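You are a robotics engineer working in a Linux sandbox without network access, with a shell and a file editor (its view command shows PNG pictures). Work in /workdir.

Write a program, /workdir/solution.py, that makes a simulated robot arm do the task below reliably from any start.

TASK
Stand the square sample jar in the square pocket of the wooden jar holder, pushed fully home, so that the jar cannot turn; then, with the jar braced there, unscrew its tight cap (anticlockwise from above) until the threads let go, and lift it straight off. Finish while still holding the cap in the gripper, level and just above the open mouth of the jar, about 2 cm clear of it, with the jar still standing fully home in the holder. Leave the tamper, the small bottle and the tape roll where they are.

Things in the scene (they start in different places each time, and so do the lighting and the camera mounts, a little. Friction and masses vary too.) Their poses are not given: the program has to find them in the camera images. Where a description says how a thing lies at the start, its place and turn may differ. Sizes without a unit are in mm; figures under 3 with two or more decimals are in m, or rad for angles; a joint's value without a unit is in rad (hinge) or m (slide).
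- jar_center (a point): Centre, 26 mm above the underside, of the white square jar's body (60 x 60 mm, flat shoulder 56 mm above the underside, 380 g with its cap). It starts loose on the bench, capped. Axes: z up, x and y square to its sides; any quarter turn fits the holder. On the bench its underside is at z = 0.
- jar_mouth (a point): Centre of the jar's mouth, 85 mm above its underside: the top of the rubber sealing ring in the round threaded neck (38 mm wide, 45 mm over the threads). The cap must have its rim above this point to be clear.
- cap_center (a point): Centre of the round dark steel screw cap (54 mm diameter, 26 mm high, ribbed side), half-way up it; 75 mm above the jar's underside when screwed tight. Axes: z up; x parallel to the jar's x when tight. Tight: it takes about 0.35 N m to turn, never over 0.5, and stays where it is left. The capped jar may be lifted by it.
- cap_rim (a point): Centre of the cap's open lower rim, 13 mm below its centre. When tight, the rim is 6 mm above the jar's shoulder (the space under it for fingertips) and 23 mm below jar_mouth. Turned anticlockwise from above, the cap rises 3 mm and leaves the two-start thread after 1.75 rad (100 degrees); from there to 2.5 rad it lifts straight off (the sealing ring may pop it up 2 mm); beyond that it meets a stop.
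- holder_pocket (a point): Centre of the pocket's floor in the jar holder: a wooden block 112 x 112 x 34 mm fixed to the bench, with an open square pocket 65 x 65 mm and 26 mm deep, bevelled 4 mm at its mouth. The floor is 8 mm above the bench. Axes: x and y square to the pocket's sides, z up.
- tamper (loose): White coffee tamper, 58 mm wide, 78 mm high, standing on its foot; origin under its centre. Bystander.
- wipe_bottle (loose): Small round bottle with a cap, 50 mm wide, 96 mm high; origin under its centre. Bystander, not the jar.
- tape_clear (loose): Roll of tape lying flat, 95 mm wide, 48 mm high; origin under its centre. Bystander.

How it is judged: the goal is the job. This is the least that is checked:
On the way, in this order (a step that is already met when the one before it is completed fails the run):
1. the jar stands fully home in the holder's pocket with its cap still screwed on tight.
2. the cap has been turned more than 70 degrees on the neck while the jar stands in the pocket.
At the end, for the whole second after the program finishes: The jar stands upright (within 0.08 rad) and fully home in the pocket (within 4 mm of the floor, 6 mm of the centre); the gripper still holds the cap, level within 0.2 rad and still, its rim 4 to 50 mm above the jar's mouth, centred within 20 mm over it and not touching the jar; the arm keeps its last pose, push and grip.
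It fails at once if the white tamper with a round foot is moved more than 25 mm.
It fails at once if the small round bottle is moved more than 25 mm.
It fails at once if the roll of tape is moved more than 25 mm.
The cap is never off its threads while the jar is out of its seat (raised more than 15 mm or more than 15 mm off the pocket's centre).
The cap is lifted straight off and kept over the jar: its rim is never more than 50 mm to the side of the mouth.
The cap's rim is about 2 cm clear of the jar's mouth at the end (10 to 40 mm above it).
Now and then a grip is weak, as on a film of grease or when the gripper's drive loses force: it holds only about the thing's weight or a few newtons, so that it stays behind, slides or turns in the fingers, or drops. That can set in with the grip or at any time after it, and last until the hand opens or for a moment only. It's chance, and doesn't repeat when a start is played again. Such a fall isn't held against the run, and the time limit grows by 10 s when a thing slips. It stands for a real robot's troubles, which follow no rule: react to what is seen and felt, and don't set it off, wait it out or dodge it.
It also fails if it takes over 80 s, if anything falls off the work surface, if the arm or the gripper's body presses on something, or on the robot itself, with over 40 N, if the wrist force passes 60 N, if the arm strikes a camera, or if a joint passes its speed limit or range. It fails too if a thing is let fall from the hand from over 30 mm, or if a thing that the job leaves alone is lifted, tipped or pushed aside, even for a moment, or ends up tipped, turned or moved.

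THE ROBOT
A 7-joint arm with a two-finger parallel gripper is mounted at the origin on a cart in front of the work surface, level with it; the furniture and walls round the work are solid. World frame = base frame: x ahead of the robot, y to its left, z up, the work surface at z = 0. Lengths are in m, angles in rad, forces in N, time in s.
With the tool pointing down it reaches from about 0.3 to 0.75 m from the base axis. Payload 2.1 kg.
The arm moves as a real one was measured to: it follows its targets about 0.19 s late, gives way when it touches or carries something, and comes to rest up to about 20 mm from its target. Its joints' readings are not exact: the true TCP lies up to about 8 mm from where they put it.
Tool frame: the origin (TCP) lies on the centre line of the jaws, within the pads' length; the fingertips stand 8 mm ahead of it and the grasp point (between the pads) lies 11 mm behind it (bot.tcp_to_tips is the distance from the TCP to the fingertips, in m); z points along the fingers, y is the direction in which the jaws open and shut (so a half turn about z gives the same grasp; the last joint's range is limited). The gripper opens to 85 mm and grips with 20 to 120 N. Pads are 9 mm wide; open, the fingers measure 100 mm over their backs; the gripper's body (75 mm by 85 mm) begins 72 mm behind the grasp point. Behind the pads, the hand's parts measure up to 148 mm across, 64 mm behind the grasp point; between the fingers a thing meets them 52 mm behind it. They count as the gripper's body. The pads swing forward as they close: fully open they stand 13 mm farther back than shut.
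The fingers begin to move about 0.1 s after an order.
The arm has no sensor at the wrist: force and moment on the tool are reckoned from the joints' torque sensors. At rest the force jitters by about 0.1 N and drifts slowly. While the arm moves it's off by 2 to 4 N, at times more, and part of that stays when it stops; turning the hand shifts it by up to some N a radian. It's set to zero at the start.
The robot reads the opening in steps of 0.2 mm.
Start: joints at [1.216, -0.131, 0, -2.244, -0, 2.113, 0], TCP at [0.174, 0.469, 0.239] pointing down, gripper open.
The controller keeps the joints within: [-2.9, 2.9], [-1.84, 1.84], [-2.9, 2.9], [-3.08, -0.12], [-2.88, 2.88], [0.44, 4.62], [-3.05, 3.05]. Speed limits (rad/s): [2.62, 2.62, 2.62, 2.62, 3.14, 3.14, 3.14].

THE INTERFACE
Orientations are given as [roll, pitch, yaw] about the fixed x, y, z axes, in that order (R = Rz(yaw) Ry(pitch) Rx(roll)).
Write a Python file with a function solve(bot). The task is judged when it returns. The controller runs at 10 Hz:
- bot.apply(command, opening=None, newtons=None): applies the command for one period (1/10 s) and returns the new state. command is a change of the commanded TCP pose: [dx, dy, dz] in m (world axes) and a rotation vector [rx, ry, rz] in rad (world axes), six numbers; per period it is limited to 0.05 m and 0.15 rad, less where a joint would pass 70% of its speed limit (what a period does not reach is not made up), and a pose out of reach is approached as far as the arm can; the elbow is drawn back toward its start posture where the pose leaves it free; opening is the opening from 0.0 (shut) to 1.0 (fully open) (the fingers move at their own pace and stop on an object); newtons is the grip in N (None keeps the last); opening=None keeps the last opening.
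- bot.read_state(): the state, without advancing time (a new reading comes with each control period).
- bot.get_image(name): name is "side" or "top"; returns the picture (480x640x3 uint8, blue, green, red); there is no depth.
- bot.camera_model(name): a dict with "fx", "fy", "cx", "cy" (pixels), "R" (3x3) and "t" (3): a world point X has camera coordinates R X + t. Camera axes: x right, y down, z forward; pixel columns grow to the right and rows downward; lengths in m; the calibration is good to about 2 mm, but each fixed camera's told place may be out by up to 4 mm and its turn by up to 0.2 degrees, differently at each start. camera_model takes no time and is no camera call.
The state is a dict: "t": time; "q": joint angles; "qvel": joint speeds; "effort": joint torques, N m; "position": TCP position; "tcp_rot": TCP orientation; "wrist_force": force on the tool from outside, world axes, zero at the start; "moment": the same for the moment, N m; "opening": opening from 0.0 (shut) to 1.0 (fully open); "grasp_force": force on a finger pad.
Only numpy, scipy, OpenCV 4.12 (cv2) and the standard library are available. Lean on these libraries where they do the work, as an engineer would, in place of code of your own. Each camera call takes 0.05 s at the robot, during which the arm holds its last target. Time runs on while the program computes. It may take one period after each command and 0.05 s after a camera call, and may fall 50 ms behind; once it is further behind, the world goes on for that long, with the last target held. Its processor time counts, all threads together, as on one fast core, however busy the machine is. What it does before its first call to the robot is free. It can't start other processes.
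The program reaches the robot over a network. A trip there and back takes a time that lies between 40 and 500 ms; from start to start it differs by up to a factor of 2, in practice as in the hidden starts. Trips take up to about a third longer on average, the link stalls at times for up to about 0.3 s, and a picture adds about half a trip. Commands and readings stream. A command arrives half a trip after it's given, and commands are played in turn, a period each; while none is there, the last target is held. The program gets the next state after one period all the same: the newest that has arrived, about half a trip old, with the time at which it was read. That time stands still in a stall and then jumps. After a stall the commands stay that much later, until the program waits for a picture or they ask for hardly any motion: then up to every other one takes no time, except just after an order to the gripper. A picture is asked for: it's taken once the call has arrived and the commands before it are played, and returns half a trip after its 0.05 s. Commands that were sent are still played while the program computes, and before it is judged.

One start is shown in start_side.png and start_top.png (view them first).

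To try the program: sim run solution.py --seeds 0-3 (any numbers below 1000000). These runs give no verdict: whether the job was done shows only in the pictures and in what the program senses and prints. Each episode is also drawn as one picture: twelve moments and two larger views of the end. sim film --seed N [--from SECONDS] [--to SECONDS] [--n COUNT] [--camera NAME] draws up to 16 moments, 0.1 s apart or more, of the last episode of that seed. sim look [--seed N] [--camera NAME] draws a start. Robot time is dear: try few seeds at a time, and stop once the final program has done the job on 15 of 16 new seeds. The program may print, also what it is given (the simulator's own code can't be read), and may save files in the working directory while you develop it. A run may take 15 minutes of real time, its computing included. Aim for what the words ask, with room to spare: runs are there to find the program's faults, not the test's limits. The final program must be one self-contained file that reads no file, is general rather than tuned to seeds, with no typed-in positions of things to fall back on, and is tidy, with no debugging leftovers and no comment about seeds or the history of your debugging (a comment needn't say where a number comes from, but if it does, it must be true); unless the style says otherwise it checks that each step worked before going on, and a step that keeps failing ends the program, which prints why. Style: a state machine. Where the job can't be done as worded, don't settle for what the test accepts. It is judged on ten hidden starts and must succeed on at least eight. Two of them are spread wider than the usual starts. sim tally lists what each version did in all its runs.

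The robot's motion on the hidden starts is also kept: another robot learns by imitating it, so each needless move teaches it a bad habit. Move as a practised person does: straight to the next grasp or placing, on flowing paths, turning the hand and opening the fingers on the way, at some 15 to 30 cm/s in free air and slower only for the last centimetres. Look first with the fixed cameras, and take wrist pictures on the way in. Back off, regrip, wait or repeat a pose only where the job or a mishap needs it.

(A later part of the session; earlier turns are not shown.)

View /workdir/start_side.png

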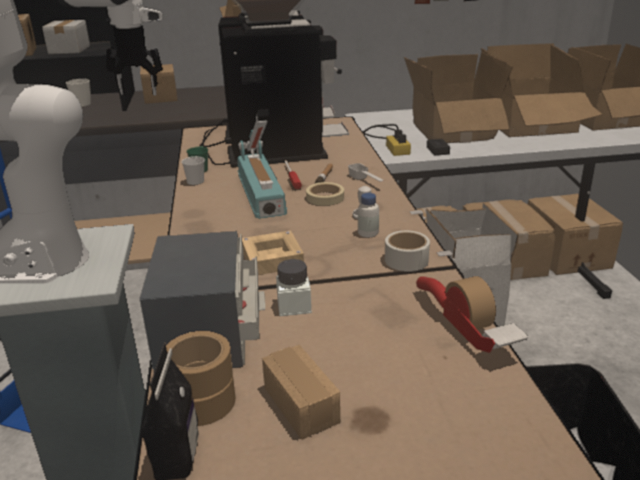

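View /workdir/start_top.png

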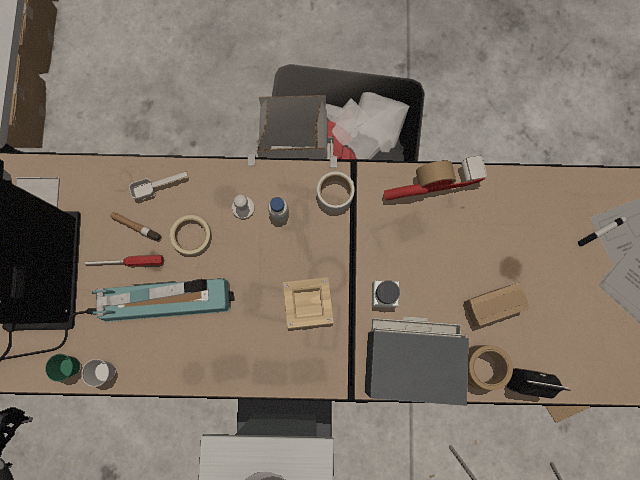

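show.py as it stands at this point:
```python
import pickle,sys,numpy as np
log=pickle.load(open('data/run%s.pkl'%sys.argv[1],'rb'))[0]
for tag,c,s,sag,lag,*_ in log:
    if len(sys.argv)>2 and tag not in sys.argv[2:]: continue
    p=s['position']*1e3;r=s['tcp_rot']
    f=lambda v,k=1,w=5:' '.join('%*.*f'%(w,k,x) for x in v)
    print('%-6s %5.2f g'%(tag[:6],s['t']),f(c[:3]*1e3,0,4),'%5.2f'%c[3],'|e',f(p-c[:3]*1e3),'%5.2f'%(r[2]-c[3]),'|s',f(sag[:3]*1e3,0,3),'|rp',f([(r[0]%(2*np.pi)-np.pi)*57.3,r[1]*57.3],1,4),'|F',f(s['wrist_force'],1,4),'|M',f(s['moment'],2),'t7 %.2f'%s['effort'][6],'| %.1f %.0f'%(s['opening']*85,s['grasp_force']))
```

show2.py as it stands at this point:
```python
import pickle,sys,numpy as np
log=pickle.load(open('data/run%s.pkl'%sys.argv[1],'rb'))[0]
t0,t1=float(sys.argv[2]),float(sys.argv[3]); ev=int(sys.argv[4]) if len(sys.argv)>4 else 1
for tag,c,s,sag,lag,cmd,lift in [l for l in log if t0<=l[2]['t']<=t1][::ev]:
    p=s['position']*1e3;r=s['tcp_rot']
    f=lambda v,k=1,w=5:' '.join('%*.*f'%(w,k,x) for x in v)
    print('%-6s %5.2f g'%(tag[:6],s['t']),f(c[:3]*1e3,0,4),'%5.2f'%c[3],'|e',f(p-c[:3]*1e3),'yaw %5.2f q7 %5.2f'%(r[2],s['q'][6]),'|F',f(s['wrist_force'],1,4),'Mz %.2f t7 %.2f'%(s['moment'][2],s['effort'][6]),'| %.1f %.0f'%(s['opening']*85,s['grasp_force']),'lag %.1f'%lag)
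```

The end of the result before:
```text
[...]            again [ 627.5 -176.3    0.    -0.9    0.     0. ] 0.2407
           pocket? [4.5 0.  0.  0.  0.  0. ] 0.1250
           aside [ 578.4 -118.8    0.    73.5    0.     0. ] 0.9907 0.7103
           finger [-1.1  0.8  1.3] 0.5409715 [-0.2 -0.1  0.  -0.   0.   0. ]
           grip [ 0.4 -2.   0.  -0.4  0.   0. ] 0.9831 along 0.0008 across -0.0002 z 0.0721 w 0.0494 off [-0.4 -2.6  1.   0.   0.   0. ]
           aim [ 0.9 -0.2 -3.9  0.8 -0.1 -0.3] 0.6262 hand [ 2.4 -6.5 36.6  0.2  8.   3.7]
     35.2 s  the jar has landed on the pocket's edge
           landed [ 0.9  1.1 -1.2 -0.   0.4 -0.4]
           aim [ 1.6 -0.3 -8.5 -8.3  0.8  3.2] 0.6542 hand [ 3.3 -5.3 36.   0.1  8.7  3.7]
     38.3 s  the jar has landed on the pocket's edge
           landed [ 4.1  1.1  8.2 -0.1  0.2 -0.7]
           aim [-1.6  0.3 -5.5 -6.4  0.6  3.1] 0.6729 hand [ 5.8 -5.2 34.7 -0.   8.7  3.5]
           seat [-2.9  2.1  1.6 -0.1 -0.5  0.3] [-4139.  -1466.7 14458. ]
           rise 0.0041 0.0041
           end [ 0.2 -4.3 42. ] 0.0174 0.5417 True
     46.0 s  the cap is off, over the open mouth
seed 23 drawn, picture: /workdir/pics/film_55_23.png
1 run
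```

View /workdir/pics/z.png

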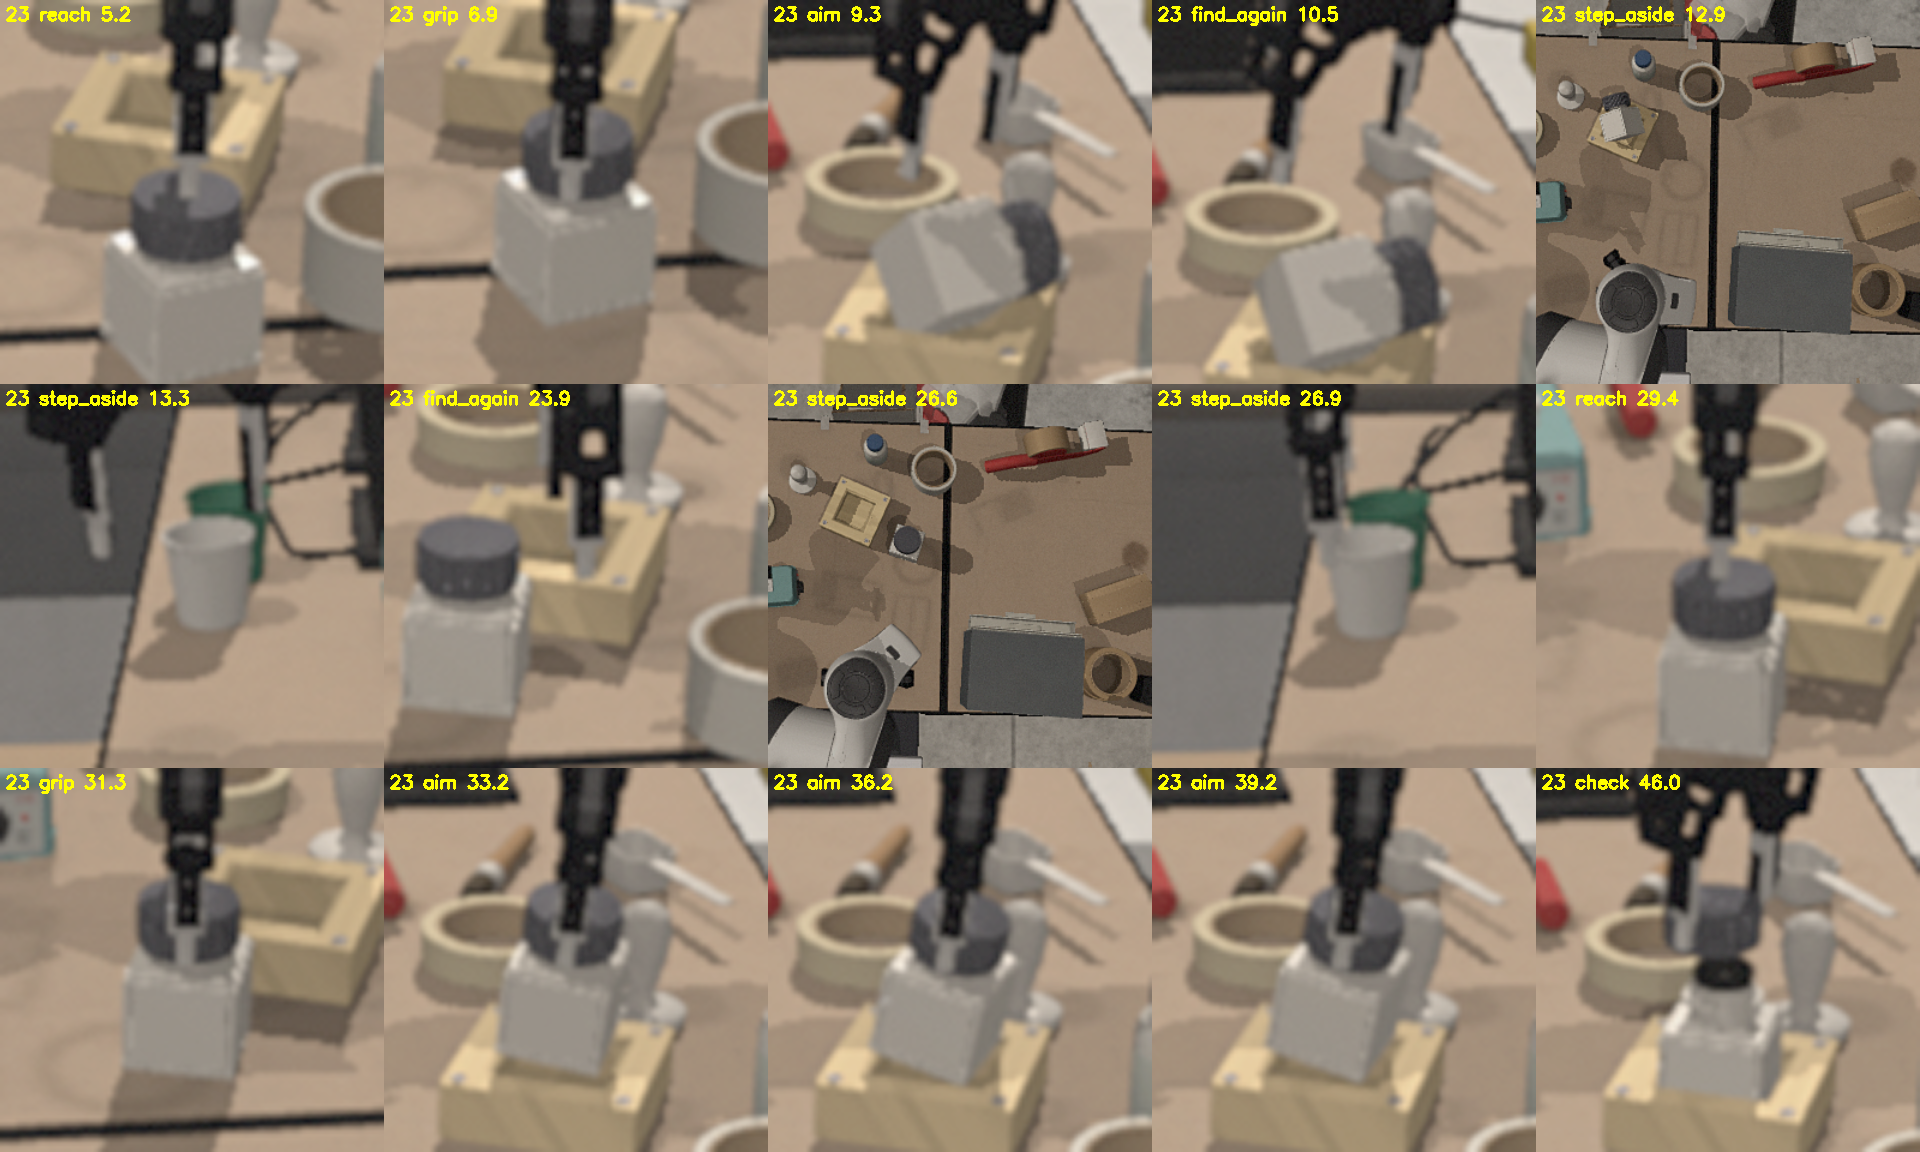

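```bash
cd /workdir && python3 show.py 23 carry insert back_out press_home | awk '$2>31' | cut -c1-160; python3 show2.py 23 15 24 3
```

```text
carry  31.37 g  578 -122   75 -0.13 |e   0.4  -1.2  -1.8 -0.00 |s  -0   1   1 |rp -0.1 -0.0 |F -2.5 -1.9  4.4 |M  0.41  0.08  0.21 t7 0.64 | 49.4 115
carry  31.47 g  578 -122   80 -0.13 |e   0.4  -1.1  -6.8 -0.00 |s  -0   1   1 |rp -0.1 -0.0 |F -2.4 -1.9  4.3 |M  0.41  0.09  0.22 t7 0.62 | 49.4 115
carry  31.57 g  578 -123   91 -0.13 |e   0.1  -1.0 -17.1  0.00 |s  -0   1   1 |rp -0.1 -0.0 |F -2.4 -1.9  4.3 |M  0.41  0.08  0.21 t7 0.68 | 49.4 115
carry  31.67 g  580 -121  105 -0.13 |e  -1.2  -2.6 -30.9  0.00 |s  -0   1   1 |rp -0.1 -0.0 |F -1.9 -2.1  0.5 |M  0.36 -0.08  0.21 t7 0.57 | 49.4 115
carry  31.77 g  584 -115  118 -0.14 |e  -5.4  -9.0 -43.9  0.01 |s  -0   1   1 |rp -0.1 -0.1 |F -1.8 -2.6 -3.7 |M  0.34 -0.13  0.21 t7 0.60 | 49.4 114
carry  31.87 g  592 -102  127 -0.15 |e -14.2 -21.8 -50.2  0.02 |s  -0   1   1 |rp -0.1  0.1 |F -1.5 -2.5 -4.8 |M  0.21 -0.07  0.15 t7 0.56 | 49.4 114
carry  31.96 g  604  -84  130 -0.17 |e -26.0 -39.7 -46.9  0.03 |s  -0   1   1 |rp -0.1  0.4 |F -1.7 -3.0 -6.2 |M -0.00 -0.00  0.12 t7 0.58 | 49.4 114
carry  32.07 g  616  -65  131 -0.18 |e -36.2 -58.4 -33.3  0.05 |s  -0   1   1 |rp -0.0  0.7 |F -3.2 -4.7 -6.6 |M -0.32 -0.01  0.34 t7 0.75 | 49.4 114
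carry  32.16 g  627  -47  131 -0.20 |e -43.3 -70.7 -19.1  0.05 |s  -0   1   1 |rp  0.4  0.9 |F -3.4 -4.1 -4.4 |M -0.22 -0.05  0.39 t7 0.83 | 49.4 114
carry  32.27 g  636  -34  131 -0.21 |e -44.3 -70.6  -4.6  0.05 |s  -0   1   1 |rp  1.5  1.3 |F -4.1 -3.1 -5.5 |M -0.38 -0.15  0.61 t7 1.06 | 49.4 114
carry  32.38 g  642  -25  130 -0.22 |e -41.3 -59.3   6.8  0.05 |s  -0   1   1 |rp  2.8  1.9 |F -3.9 -3.2 -3.1 |M -0.02 -0.18  0.48 t7 0.90 | 49.4 114
carry  32.46 g  645  -20  127 -0.22 |e -36.3 -46.8  13.1  0.04 |s  -0   1   1 |rp  3.8  2.4 |F -3.4 -2.2 -3.1 |M -0.03 -0.19  0.40 t7 0.86 | 49.4 114
carry  32.57 g  646  -18  124 -0.22 |e -25.9 -27.9  15.6  0.03 |s  -0   1   1 |rp  5.0  3.3 |F -4.1 -2.8 -2.9 |M  0.16 -0.35  0.52 t7 0.96 | 49.4 114
carry  32.66 g  646  -18  122 -0.22 |e -16.8 -15.0  13.8  0.02 |s  -0   1   1 |rp  5.8  3.9 |F -4.5 -3.1 -4.2 |M -0.00 -0.43  0.62 t7 1.06 | 49.4 114
carry  32.77 g  646  -18  121 -0.22 |e  -8.3  -5.4   8.5  0.01 |s  -0   1   1 |rp  6.4  4.6 |F -1.9 -2.9 -5.5 |M -0.21 -0.33  0.22 t7 0.63 | 49.4 114
carry  32.88 g  646  -18  121 -0.22 |e  -3.1  -1.6   2.8  0.01 |s  -0   1   1 |rp  6.8  4.9 |F -3.7 -3.5 -4.6 |M -0.08 -0.47  0.49 t7 1.00 | 49.4 114
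insert 33.33 g  646  -18  120 -0.22 |e   0.2  -0.7  -2.3  0.01 |s  -0   1   1 |rp  7.0  5.4 |F -2.7 -3.1 -4.9 |M -0.23 -0.33  0.26 t7 0.68 | 47.8 123
insert 33.42 g  646  -18  117 -0.23 |e   0.7  -0.7   0.9  0.01 |s  -1   1   1 |rp  7.0  5.3 |F -2.7 -2.9 -4.7 |M -0.25 -0.32  0.27 t7 0.69 | 47.8 123
insert 33.52 g  646  -18  113 -0.23 |e   1.1  -0.8   5.0  0.01 |s  -1   1   1 |rp  7.0  5.3 |F -2.8 -3.3 -4.7 |M -0.26 -0.31  0.30 t7 0.68 | 47.8 123
insert 33.63 g  646  -18  110 -0.23 |e   1.1  -0.1   8.3  0.01 |s  -1   1   1 |rp  7.0  5.3 |F -2.8 -3.1 -4.6 |M -0.25 -0.32  0.27 t7 0.22 | 47.8 123
insert 33.73 g  646  -20  108 -0.23 |e   0.5   2.2  10.3  0.01 |s  -1   1   1 |rp  7.2  5.3 |F -2.8 -3.5 -4.8 |M -0.26 -0.31  0.27 t7 0.15 | 47.8 123
insert 33.82 g  647  -23  107 -0.23 |e  -1.0   5.1  11.2  0.01 |s  -1   1   1 |rp  7.3  5.4 |F -2.0 -3.2 -4.7 |M -0.30 -0.33  0.21 t7 -0.13 | 47.8 123
insert 33.92 g  648  -25  105 -0.23 |e  -2.7   7.4   9.9  0.01 |s  -2   0   1 |rp  7.4  5.4 |F -2.1 -2.8 -4.9 |M -0.38 -0.24  0.17 t7 -0.33 | 47.8 123
insert 34.03 g  649  -27  104 -0.23 |e  -3.1   7.9   7.3  0.01 |s  -1   0   1 |rp  7.5  5.3 |F -1.8 -3.6 -4.3 |M -0.15 -0.29  0.09 t7 -0.32 | 47.8 123
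insert 34.12 g  649  -27  100 -0.23 |e  -2.9   6.3   6.8  0.01 |s  -1   0   1 |rp  7.6  5.4 |F -2.4 -2.4 -3.9 |M  0.32 -0.50  0.23 t7 -0.14 | 47.8 123
insert 34.23 g  649  -26   97 -0.23 |e  -1.5   5.0   9.3  0.01 |s  -1   0   1 |rp  7.8  5.2 |F -3.6 -1.5 -1.1 |M  0.60  0.01  0.32 t7 -0.07 | 47.8 123
insert 34.33 g  648  -25   94 -0.23 |e  -1.2   4.0  12.1  0.01 |s  -1   0   1 |rp  7.9  5.2 |F -3.4 -0.7 -1.6 |M  0.77  0.01  0.34 t7 -0.05 | 47.8 123
insert 34.42 g  648  -25   93 -0.23 |e  -1.1   3.8  12.8  0.01 |s  -1   0   1 |rp  7.9  5.2 |F -3.1 -0.8 -0.4 |M  0.72 -0.02  0.35 t7 -0.04 | 47.8 123
insert 34.52 g  648  -25   93 -0.23 |e  -1.1   3.8  12.7  0.01 |s  -1   0   1 |rp  7.9  5.2 |F -2.7 -0.6  0.8 |M  0.80 -0.14  0.33 t7 0.00 | 47.8 123
insert 34.62 g  648  -25   93 -0.23 |e  -0.8   3.9  12.3  0.01 |s  -1   0   1 |rp  7.9  5.2 |F -3.1 -1.2  2.2 |M  0.77 -0.06  0.37 t7 0.06 | 47.8 123
insert 34.73 g  648  -25   93 -0.23 |e  -0.5   3.9  12.0  0.01 |s  -1   0   1 |rp  7.9  5.1 |F -3.4 -1.2  2.5 |M  0.68 -0.04  0.44 t7 0.11 | 47.8 123
insert 34.82 g  648  -25   93 -0.23 |e  -0.3   3.9  11.8  0.01 |s  -1   0   1 |rp  7.9  5.1 |F -3.6 -1.3  2.6 |M  0.71 -0.02  0.45 t7 0.13 | 47.8 123
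insert 34.92 g  648  -25   93 -0.23 |e  -0.3   3.9  11.8  0.01 |s  -1   0   1 |rp  7.9  5.1 |F -3.6 -1.4  2.9 |M  0.72 -0.02  0.44 t7 0.08 | 47.8 123
insert 35.02 g  648  -25   93 -0.23 |e  -0.3   3.9  11.8  0.01 |s  -1   0   1 |rp  7.9  5.1 |F -3.6 -1.5  2.9 |M  0.73 -0.02  0.43 t7 0.07 | 47.8 123
insert 35.12 g  648  -25   93 -0.23 |e  -0.3   3.9  11.8  0.01 |s  -1   0   1 |rp  7.9  5.1 |F -3.5 -1.5  2.8 |M  0.72 -0.01  0.44 t7 0.20 | 47.8 123
insert 35.23 g  648  -25   93 -0.23 |e  -0.3   3.9  11.8  0.01 |s  -1   0   1 |rp  7.9  5.1 |F -3.7 -1.5  2.7 |M  0.72 -0.02  0.44 t7 0.08 | 47.8 123
back_o 35.31 g  648  -21  106 -0.23 |e   0.0   0.1  -1.3  0.01 |s  -1   0   1 |rp  7.9  5.1 |F -3.6 -1.5  2.7 |M  0.72 -0.02  0.45 t7 0.14 | 47.8 123
back_o 35.42 g  648  -22  110 -0.23 |e   0.3   0.3  -5.0  0.01 |s  -1   0   1 |rp  7.9  5.1 |F -3.6 -1.5  2.7 |M  0.72 -0.01  0.45 t7 0.19 | 47.8 123
back_o 35.52 g  648  -22  115 -0.23 |e   0.5   0.7 -10.0  0.01 |s  -1   0   1 |rp  7.9  5.1 |F -3.6 -1.6  2.5 |M  0.69 -0.01  0.45 t7 0.14 | 47.8 123
back_o 35.62 g  647  -22  119 -0.23 |e   0.9   1.4 -13.6  0.01 |s  -1   0   1 |rp  8.0  5.1 |F -5.3 -1.9 -0.8 |M  0.19  0.39  0.55 t7 0.43 | 47.8 123
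back_o 35.73 g  647  -22  121 -0.23 |e   0.5   1.7 -14.7  0.01 |s  -1   0   1 |rp  8.0  5.2 |F -5.1 -3.8 -4.3 |M -0.27  0.15  0.56 t7 0.69 | 47.8 123
back_o 35.82 g  647  -22  121 -0.23 |e  -0.5   2.0 -13.7  0.01 |s  -1   0   1 |rp  8.0  5.4 |F -3.7 -3.9 -6.8 |M -0.48 -0.29  0.38 t7 0.83 | 47.8 123
insert 36.30 g  647  -22  120 -0.23 |e   1.7  -0.1   0.3  0.00 |s  -1   0   1 |rp  7.5  5.5 |F -2.0 -4.2 -7.8 |M -0.73 -0.14  0.11 t7 0.54 | 47.8 123
insert 36.40 g  647  -22  117 -0.22 |e   1.9  -0.2   3.3 -0.01 |s  -1   0   0 |rp  7.5  5.5 |F -2.1 -4.4 -7.7 |M -0.68 -0.15  0.11 t7 0.49 | 47.8 123
insert 36.50 g  646  -22  113 -0.20 |e   2.4  -0.3   7.2 -0.02 |s  -0   0   0 |rp  7.5  5.5 |F -2.2 -4.1 -7.7 |M -0.69 -0.15  0.13 t7 0.44 | 47.8 123
insert 36.60 g  646  -23  110 -0.19 |e   2.5   0.1  10.5 -0.03 |s  -0   0   0 |rp  7.5  5.5 |F -2.2 -4.2 -7.7 |M -0.68 -0.15  0.14 t7 0.28 | 47.8 123
insert 36.70 g  647  -25  108 -0.19 |e   1.6   1.8  12.2 -0.03 |s  -0   0  -0 |rp  7.4  5.5 |F -1.5 -4.4 -7.1 |M -0.66 -0.19  0.07 t7 -0.41 | 47.8 123
insert 36.80 g  648  -27  107 -0.19 |e  -0.0   4.1  11.5 -0.03 |s  -1   0  -0 |rp  7.4  5.4 |F -1.3 -4.0 -6.1 |M -0.53 -0.18  0.01 t7 -0.53 | 47.8 123
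insert 36.90 g  649  -30  105 -0.19 |e  -1.0   6.6  10.5 -0.01 |s  -0   0  -0 |rp  7.5  5.1 |F -2.2 -2.8  1.8 |M  0.06  0.25  0.06 t7 -0.44 | 47.8 124
insert 37.01 g  649  -31  104 -0.19 |e  -1.3   8.2  12.6 -0.00 |s   0   1  -0 |rp  7.5  4.9 |F -2.1 -4.4 -0.6 |M -0.25  0.28  0.00 t7 -0.53 | 47.8 124
insert 37.10 g  649  -31  100 -0.19 |e  -1.3   7.7  15.7  0.00 |s   0   1  -0 |rp  7.6  4.9 |F -2.6 -4.2  0.3 |M -0.03  0.22  0.05 t7 -0.46 | 47.8 124
insert 37.20 g  649  -30   97 -0.19 |e  -0.9   5.5  19.4  0.01 |s   1  -1   1 |rp  7.6  4.8 |F -2.9 -3.4  1.8 |M  0.24  0.09  0.16 t7 -0.28 | 47.8 124
insert 37.29 g  649  -30   94 -0.19 |e  -0.4   3.1  22.4  0.00 |s   1  -1   2 |rp  7.6  4.8 |F -2.7 -2.7  0.3 |M  0.05  0.04  0.17 t7 -0.18 | 47.8 124
insert 37.40 g  649  -29   93 -0.19 |e   0.3   0.8  23.2  0.00 |s   2  -2   4 |rp  7.6  4.7 |F -3.4 -1.6  2.5 |M  0.20  0.06  0.30 t7 -0.18 | 47.8 124
insert 37.51 g  649  -29   93 -0.19 |e   1.1   0.0  22.8  0.00 |s   2  -2   5 |rp  7.6  4.6 |F -3.5 -1.2  5.8 |M  0.47  0.18  0.29 t7 -0.19 | 47.8 124
insert 37.60 g  649  -29   93 -0.19 |e   1.7   0.6  22.4  0.00 |s   2  -2   5 |rp  7.7  4.5 |F -3.7 -1.2  7.2 |M  0.62  0.25  0.28 t7 -0.23 | 47.8 125
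insert 37.70 g  649  -29   93 -0.19 |e   2.3   2.0  21.9  0.00 |s   2  -2   5 |rp  7.9  4.5 |F -4.1 -1.5  8.0 |M  0.76  0.25  0.30 t7 -0.15 | 47.8 125
insert 37.80 g  649  -29   93 -0.19 |e   2.7   3.3  21.5  0.00 |s   2  -2   5 |rp  8.0  4.4 |F -3.8 -1.1  8.2 |M  0.67  0.27  0.26 t7 -0.13 | 47.8 125
insert 37.89 g  649  -29   93 -0.19 |e   2.9   3.8  21.3  0.00 |s   2  -2   5 |rp  8.0  4.4 |F -3.7 -1.9  8.1 |M  0.61  0.29  0.21 t7 -0.23 | 47.8 125
insert 37.99 g  649  -29   93 -0.19 |e   2.9   3.9  21.3  0.00 |s   2  -2   5 |rp  8.0  4.4 |F -3.5 -2.0  7.9 |M  0.59  0.33  0.20 t7 -0.23 | 47.8 125
insert 38.10 g  649  -29   93 -0.19 |e   2.9   3.8  21.3  0.00 |s   2  -2   5 |rp  8.0  4.4 |F -3.7 -2.1  7.9 |M  0.60  0.33  0.20 t7 -0.26 | 47.8 125
insert 38.19 g  649  -29   93 -0.19 |e   2.9   3.8  21.3  0.00 |s   2  -2   5 |rp  8.0  4.4 |F -3.8 -2.0  8.0 |M  0.61  0.32  0.21 t7 -0.15 | 47.8 125
insert 38.30 g  649  -29   93 -0.19 |e   2.9   3.8  21.2  0.00 |s   2  -2   5 |rp  8.0  4.4 |F -3.5 -2.2  8.1 |M  0.62  0.32  0.20 t7 -0.21 | 47.8 125
back_o 38.40 g  651  -25  115 -0.19 |e   0.8  -0.8  -0.6  0.01 |s   2  -2   5 |rp  8.0  4.4 |F -3.6 -2.2  8.1 |M  0.62  0.32  0.19 t7 -0.29 | 47.8 125
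back_o 38.50 g  649  -23  117 -0.19 |e   3.0  -3.1  -2.5  0.00 |s   2  -2   5 |rp  8.0  4.4 |F -3.8 -2.2  8.2 |M  0.61  0.33  0.20 t7 -0.19 | 47.8 125
back_o 38.60 g  646  -20  119 -0.19 |e   5.8  -5.9  -4.8  0.00 |s   2  -2   5 |rp  8.0  4.4 |F -3.6 -2.2  8.1 |M  0.61  0.32  0.20 t7 -0.25 | 47.8 125
back_o 38.70 g  644  -18  121 -0.19 |e   8.0  -7.4  -5.6  0.00 |s   2  -2   5 |rp  8.0  4.3 |F -3.4 -5.1 -0.4 |M -0.57  0.04  0.27 t7 0.27 | 47.8 124
back_o 38.79 g  644  -17  121 -0.19 |e   8.6  -7.6  -5.7  0.00 |s   2  -2   5 |rp  8.0  4.3 |F -3.3 -5.2 -2.2 |M -0.61 -0.09  0.27 t7 0.59 | 47.8 124
insert 39.27 g  644  -17  120 -0.19 |e  -1.0   6.1  -5.0  0.00 |s   2  -2   5 |rp  7.8  5.6 |F -1.0 -1.8 -4.5 |M -0.27 -0.23  0.04 t7 0.41 | 47.8 123
insert 39.37 g  644  -18  117 -0.18 |e  -1.7   5.8  -1.9 -0.01 |s   2  -2   5 |rp  7.7  5.6 |F -1.5 -1.8 -4.7 |M -0.35 -0.27  0.15 t7 0.62 | 47.8 123
insert 39.46 g  645  -18  113 -0.16 |e  -2.2   5.5   2.1 -0.02 |s   2  -2   5 |rp  7.7  5.6 |F -1.6 -2.1 -4.5 |M -0.32 -0.29  0.17 t7 0.52 | 47.8 123
insert 39.57 g  645  -18  110 -0.15 |e  -2.9   6.0   5.4 -0.03 |s   2  -2   5 |rp  7.7  5.6 |F -1.8 -1.8 -4.4 |M -0.33 -0.31  0.22 t7 0.17 | 47.8 123
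insert 39.67 g  646  -20  108 -0.15 |e  -3.8   7.8   7.3 -0.03 |s   2  -2   5 |rp  7.7  5.5 |F -1.8 -1.6 -4.3 |M -0.32 -0.30  0.21 t7 -0.26 | 47.8 123
insert 39.73 g  647  -23  107 -0.15 |e  -4.7  10.3   8.2 -0.03 |s   2  -2   5 |rp  7.7  5.5 |F -2.6 -1.2 -3.7 |M -0.27 -0.26  0.31 t7 -0.22 | 47.8 123
insert 39.73 g  648  -25  105 -0.15 |e  -5.8  12.8   9.4 -0.03 |s   2  -2   5 |rp  7.7  5.5 |F -2.6 -1.2 -3.7 |M -0.27 -0.26  0.31 t7 -0.22 | 47.8 123
insert 39.73 g  649  -27  104 -0.15 |e  -6.5  14.5  11.3 -0.03 |s   2  -2   5 |rp  7.7  5.5 |F -2.6 -1.2 -3.7 |M -0.27 -0.26  0.31 t7 -0.22 | 47.8 123
insert 40.07 g  649  -27  100 -0.15 |e  -3.5  10.3  10.7  0.01 |s   2  -2   5 |rp  7.9  4.7 |F -2.9 -3.0 -2.1 |M -0.13 -0.15  0.30 t7 -0.10 | 47.8 124
insert 40.16 g  649  -26   97 -0.15 |e  -3.0   8.8  14.3  0.01 |s   2  -2   5 |rp  7.9  4.7 |F -2.2 -3.1 -2.1 |M -0.17 -0.15  0.20 t7 -0.20 | 47.8 124
insert 40.27 g  648  -25   94 -0.15 |e  -2.7   7.9  16.9  0.01 |s   2  -2   5 |rp  7.9  4.7 |F -2.2 -2.8 -1.5 |M -0.02 -0.14  0.20 t7 -0.22 | 47.8 124
insert 40.38 g  648  -25   93 -0.15 |e  -2.8   6.5  17.2  0.01 |s   2  -2   5 |rp  7.9  4.7 |F -2.2 -3.0 -5.0 |M -0.59  0.18  0.10 t7 -0.37 | 47.8 123
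insert 40.47 g  648  -25   93 -0.15 |e  -3.7   4.1  13.7  0.01 |s   2  -2   5 |rp  7.9  4.9 |F -1.4 -2.1 -3.9 |M -0.22 -0.26  0.11 t7 -0.38 | 47.8 123
insert 40.57 g  648  -25   93 -0.15 |e  -1.5   2.6  12.2  0.00 |s   2  -2   5 |rp  8.0  4.7 |F -0.5 -2.0  2.1 |M  0.64 -0.12  0.04 t7 -0.33 | 47.8 123
insert 40.67 g  648  -25   93 -0.15 |e  -1.1   2.4  11.6  0.00 |s   2  -2   5 |rp  8.0  4.7 |F -1.4 -2.7 -3.5 |M -0.17 -0.20  0.13 t7 -0.22 | 47.8 123
insert 40.77 g  648  -25   93 -0.15 |e  -1.4   2.7   6.6  0.00 |s   2  -2   5 |rp  8.0  4.8 |F -1.7 -1.2 -2.1 |M  0.34 -0.35  0.31 t7 -0.04 | 47.8 123
press_ 40.87 g  648  -23   91 -0.15 |e  -0.9   1.4   2.6  0.00 |s   2  -2   5 |rp  8.1  4.9 |F -1.2 -1.2 -2.5 |M  0.09 -0.35  0.26 t7 -0.08 | 47.8 123
press_ 40.96 g  646  -20   87 -0.15 |e   0.4  -2.0   3.1  0.01 |s   2  -2   5 |rp  8.1  4.9 |F -2.8 -0.6  4.4 |M  0.73  0.12  0.24 t7 -0.10 | 47.8 124
press_ 41.08 g  644  -16   84 -0.15 |e   2.2  -5.4   7.3  0.01 |s   2  -2   5 |rp  8.1  4.9 |F -2.9 -3.2 -1.2 |M -0.27 -0.07  0.33 t7 0.06 | 47.8 124
press_ 41.17 g  643  -13   80 -0.15 |e   3.5  -8.5  10.5  0.01 |s   2  -2   5 |rp  8.1  4.9 |F -2.6 -3.1 -0.9 |M -0.22 -0.06  0.30 t7 -0.03 | 47.8 124
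press_ 41.27 g  643  -12   79 -0.15 |e   4.2  -9.7  11.7  0.01 |s   2  -2   5 |rp  8.0  4.8 |F -3.8 -3.0  0.6 |M  0.01  0.22  0.34 t7 0.52 | 47.8 124
press_ 41.37 g  643  -12   79 -0.15 |e   4.4  -9.5  11.4  0.01 |s   2  -2   5 |rp  7.3  4.5 |F -4.9 -2.1  3.3 |M  0.70  0.62  0.47 t7 0.93 | 47.8 124
press_ 41.47 g  643  -12   79 -0.15 |e   3.8  -6.9  10.2  0.00 |s   2  -2   5 |rp  5.2  3.7 |F -4.3 -2.1  4.4 |M  0.70  0.53  0.34 t7 0.83 | 47.8 124
press_ 41.57 g  643  -12   79 -0.15 |e   3.2  -2.1   8.3 -0.00 |s   2  -2   5 |rp  2.8  2.4 |F -5.7 -2.9  5.2 |M -0.14  0.64  0.42 t7 0.78 | 47.8 124
press_ 41.67 g  643  -12   79 -0.15 |e   1.8   0.7   7.0 -0.00 |s   2  -2   5 |rp  0.4  1.0 |F -3.8 -4.8  6.5 |M -0.42  0.38  0.18 t7 0.54 | 47.8 125
press_ 41.76 g  643  -12   79 -0.15 |e  -0.0   1.8   6.0 -0.00 |s   2  -2   5 |rp -0.4  0.5 |F -4.3 -4.8  7.7 |M -0.41  0.27  0.19 t7 0.57 | 47.8 125
press_ 41.86 g  643  -12   79 -0.15 |e  -2.4   1.7   4.3 -0.00 |s   2  -2   5 |rp -0.5  0.4 |F -5.1 -0.4 12.5 |M  0.88  0.36  0.34 t7 0.65 | 47.8 126
press_ 41.97 g  643  -12   79 -0.15 |e  -2.9   2.0   3.9 -0.00 |s   2  -2   5 |rp -0.5  0.3 |F -4.4 -1.6 14.1 |M  0.42  0.31  0.26 t7 0.53 | 47.8 126
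press_ 42.06 g  643  -12   79 -0.15 |e  -2.9   2.1   3.6 -0.00 |s   2  -2   5 |rp -0.5  0.2 |F -4.1 -1.5 14.5 |M  0.37  0.25  0.28 t7 0.50 | 47.8 126
stand_ 15.01 g  672  -15  178 -0.07 |e -110.4 -15.4  19.6 yaw -0.32 q7  0.26 |F -1.8 -4.6 -1.4 Mz 0.03 t7 -0.39 | 72.3 0 lag 4.4
stand_ 15.31 g  693  -12  143 -0.02 |e -52.6  -4.3  43.8 yaw -0.13 q7  0.10 |F -2.9 -1.6  0.6 Mz 0.52 t7 0.06 | 72.3 0 lag 4.4
stand_ 15.61 g  693  -12  110 -0.02 |e  -9.8   2.9  46.2 yaw -0.04 q7  0.02 |F -2.5 -2.5  0.1 Mz 0.53 t7 0.16 | 72.3 0 lag 4.6
stand_ 15.91 g  693  -12   91 -0.02 |e  -2.4   0.9  24.2 yaw -0.03 q7  0.01 |F -2.5 -3.1  0.0 Mz 0.40 t7 -0.01 | 72.3 0 lag 4.1
stand_ 16.21 g  693  -12   75 -0.02 |e  -0.2   0.4  18.5 yaw -0.02 q7  0.01 |F -0.6 -2.8  0.4 Mz 0.09 t7 -0.28 | 72.3 0 lag 4.0
stand_ 16.51 g  693  -12   72 -0.02 |e  -0.6   1.1   7.5 yaw -0.02 q7  0.01 |F -1.4 -2.4  2.1 Mz 0.20 t7 -0.24 | 72.3 1 lag 4.0
stand_ 16.81 g  693  -12   72 -0.02 |e   0.2   1.9   0.0 yaw -0.02 q7  0.01 |F -0.7 -2.1  0.1 Mz 0.13 t7 -0.30 | 72.3 0 lag 4.0
stand_ 17.11 g  693  -12   72 -0.02 |e   0.6   1.1   0.2 yaw -0.02 q7  0.01 |F -2.4 -1.3  2.1 Mz 0.11 t7 -0.32 | 51.2 20 lag 4.0
stand_ 17.41 g  690  -12   75 -0.02 |e   3.6   1.0  -2.8 yaw -0.02 q7  0.01 |F -2.3 -1.4  2.1 Mz 0.09 t7 -0.30 | 51.2 20 lag 4.0
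stand_ 17.71 g  671  -12   93 -0.02 |e  22.0   0.7 -20.5 yaw -0.02 q7  0.01 |F -2.3 -1.5 -1.6 Mz 0.09 t7 -0.37 | 51.2 20 lag 4.0
stand_ 18.01 g  650  -12  114 -0.02 |e  37.5  -0.6 -30.4 yaw -0.02 q7  0.01 |F -0.3 -1.9 -3.0 Mz 0.31 t7 -0.12 | 51.1 20 lag 4.0
stand_ 18.30 g  629  -11  135 -0.02 |e  39.4  -1.8 -27.9 yaw -0.02 q7  0.01 |F -0.3 -1.2 -4.6 Mz 0.09 t7 -0.35 | 50.4 20 lag 4.2
stand_ 18.61 g  621  -11  143 -0.02 |e  22.7  -2.2 -18.3 yaw -0.02 q7  0.01 |F -1.5 -1.7 -5.2 Mz 0.28 t7 -0.22 | 49.6 20 lag 4.4
set_do 18.91 g  621  -19  143 -0.02 |e   5.9   5.5  -4.3 yaw -0.02 q7  0.00 |F -1.2 -2.4 -5.0 Mz 0.15 t7 -0.19 | 49.6 20 lag 4.4
set_do 19.21 g  620  -71  143 -0.02 |e  -0.5  55.1  -2.2 yaw -0.02 q7 -0.00 |F -0.9 -0.9 -4.8 Mz 0.12 t7 -0.35 | 49.6 20 lag 4.4
set_do 19.51 g  620 -129  143 -0.02 |e  -2.7  76.8  -2.6 yaw -0.01 q7 -0.07 |F -1.1 -1.1 -4.2 Mz 0.19 t7 -0.22 | 49.6 20 lag 4.3
set_do 19.81 g  620 -152  143 -0.02 |e  -6.2  35.9   1.5 yaw -0.02 q7 -0.18 |F -3.1 -3.0 -4.8 Mz 0.46 t7 0.02 | 49.6 20 lag 4.0
set_do 20.11 g  620 -152  143 -0.02 |e  -3.4  -2.4  -1.8 yaw -0.02 q7 -0.24 |F -2.7 -3.4 -4.5 Mz 0.41 t7 0.09 | 49.6 20 lag 3.8
set_do 20.40 g  620 -152  143 -0.02 |e  -1.6  -3.1  -3.7 yaw -0.02 q7 -0.24 |F -3.6 -2.6 -5.1 Mz 0.59 t7 0.24 | 49.6 20 lag 3.8
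set_do 20.71 g  620 -152  129 -0.02 |e   0.2   0.5  11.9 yaw -0.01 q7 -0.24 |F -4.6 -3.0 -3.7 Mz 0.76 t7 0.66 | 49.6 20 lag 3.8
set_do 20.99 g  620 -152  118 -0.02 |e  -0.1   1.0  19.2 yaw -0.01 q7 -0.24 |F -2.7 -2.1 -2.6 Mz 0.41 t7 0.21 | 49.6 20 lag 3.8
set_do 21.31 g  620 -152  107 -0.02 |e   0.0   1.1  11.6 yaw -0.01 q7 -0.24 |F -2.1 -1.9 -2.6 Mz 0.32 t7 0.28 | 49.6 20 lag 3.8
set_do 21.61 g  620 -152   96 -0.02 |e   0.6   1.1  16.6 yaw -0.01 q7 -0.24 |F -1.1 -2.3 -1.6 Mz 0.16 t7 0.10 | 49.6 20 lag 3.8
set_do 21.91 g  620 -152   80 -0.02 |e   0.9   1.2  19.2 yaw -0.01 q7 -0.24 |F -0.3 -1.7  5.4 Mz 0.03 t7 0.04 | 49.6 22 lag 3.8
set_do 22.22 g  620 -152   75 -0.02 |e   4.9   1.6  23.6 yaw -0.01 q7 -0.24 |F -2.2 -1.9  5.4 Mz 0.37 t7 0.41 | 49.6 22 lag 3.8
set_do 22.51 g  620 -152   75 -0.02 |e   8.5   1.9  22.9 yaw -0.01 q7 -0.24 |F -2.4 -0.4  6.6 Mz 0.47 t7 0.56 | 49.6 22 lag 3.8
set_do 22.81 g  620 -152   75 -0.02 |e   8.5   1.9  22.9 yaw -0.01 q7 -0.24 |F -2.4 -0.4  6.5 Mz 0.48 t7 0.49 | 49.6 22 lag 3.8
find_a 23.11 g  628 -150   98 -0.02 |e   0.0  -0.0  -0.0 yaw -0.01 q7 -0.24 |F -2.4 -0.4  6.4 Mz 0.47 t7 0.55 | 49.6 22 lag 3.8
find_a 23.41 g  628 -150   98 -0.02 |e  -0.3   0.3  -0.5 yaw -0.01 q7 -0.24 |F -2.5 -0.8 -0.9 Mz 0.42 t7 0.85 | 60.4 0 lag 3.8
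```

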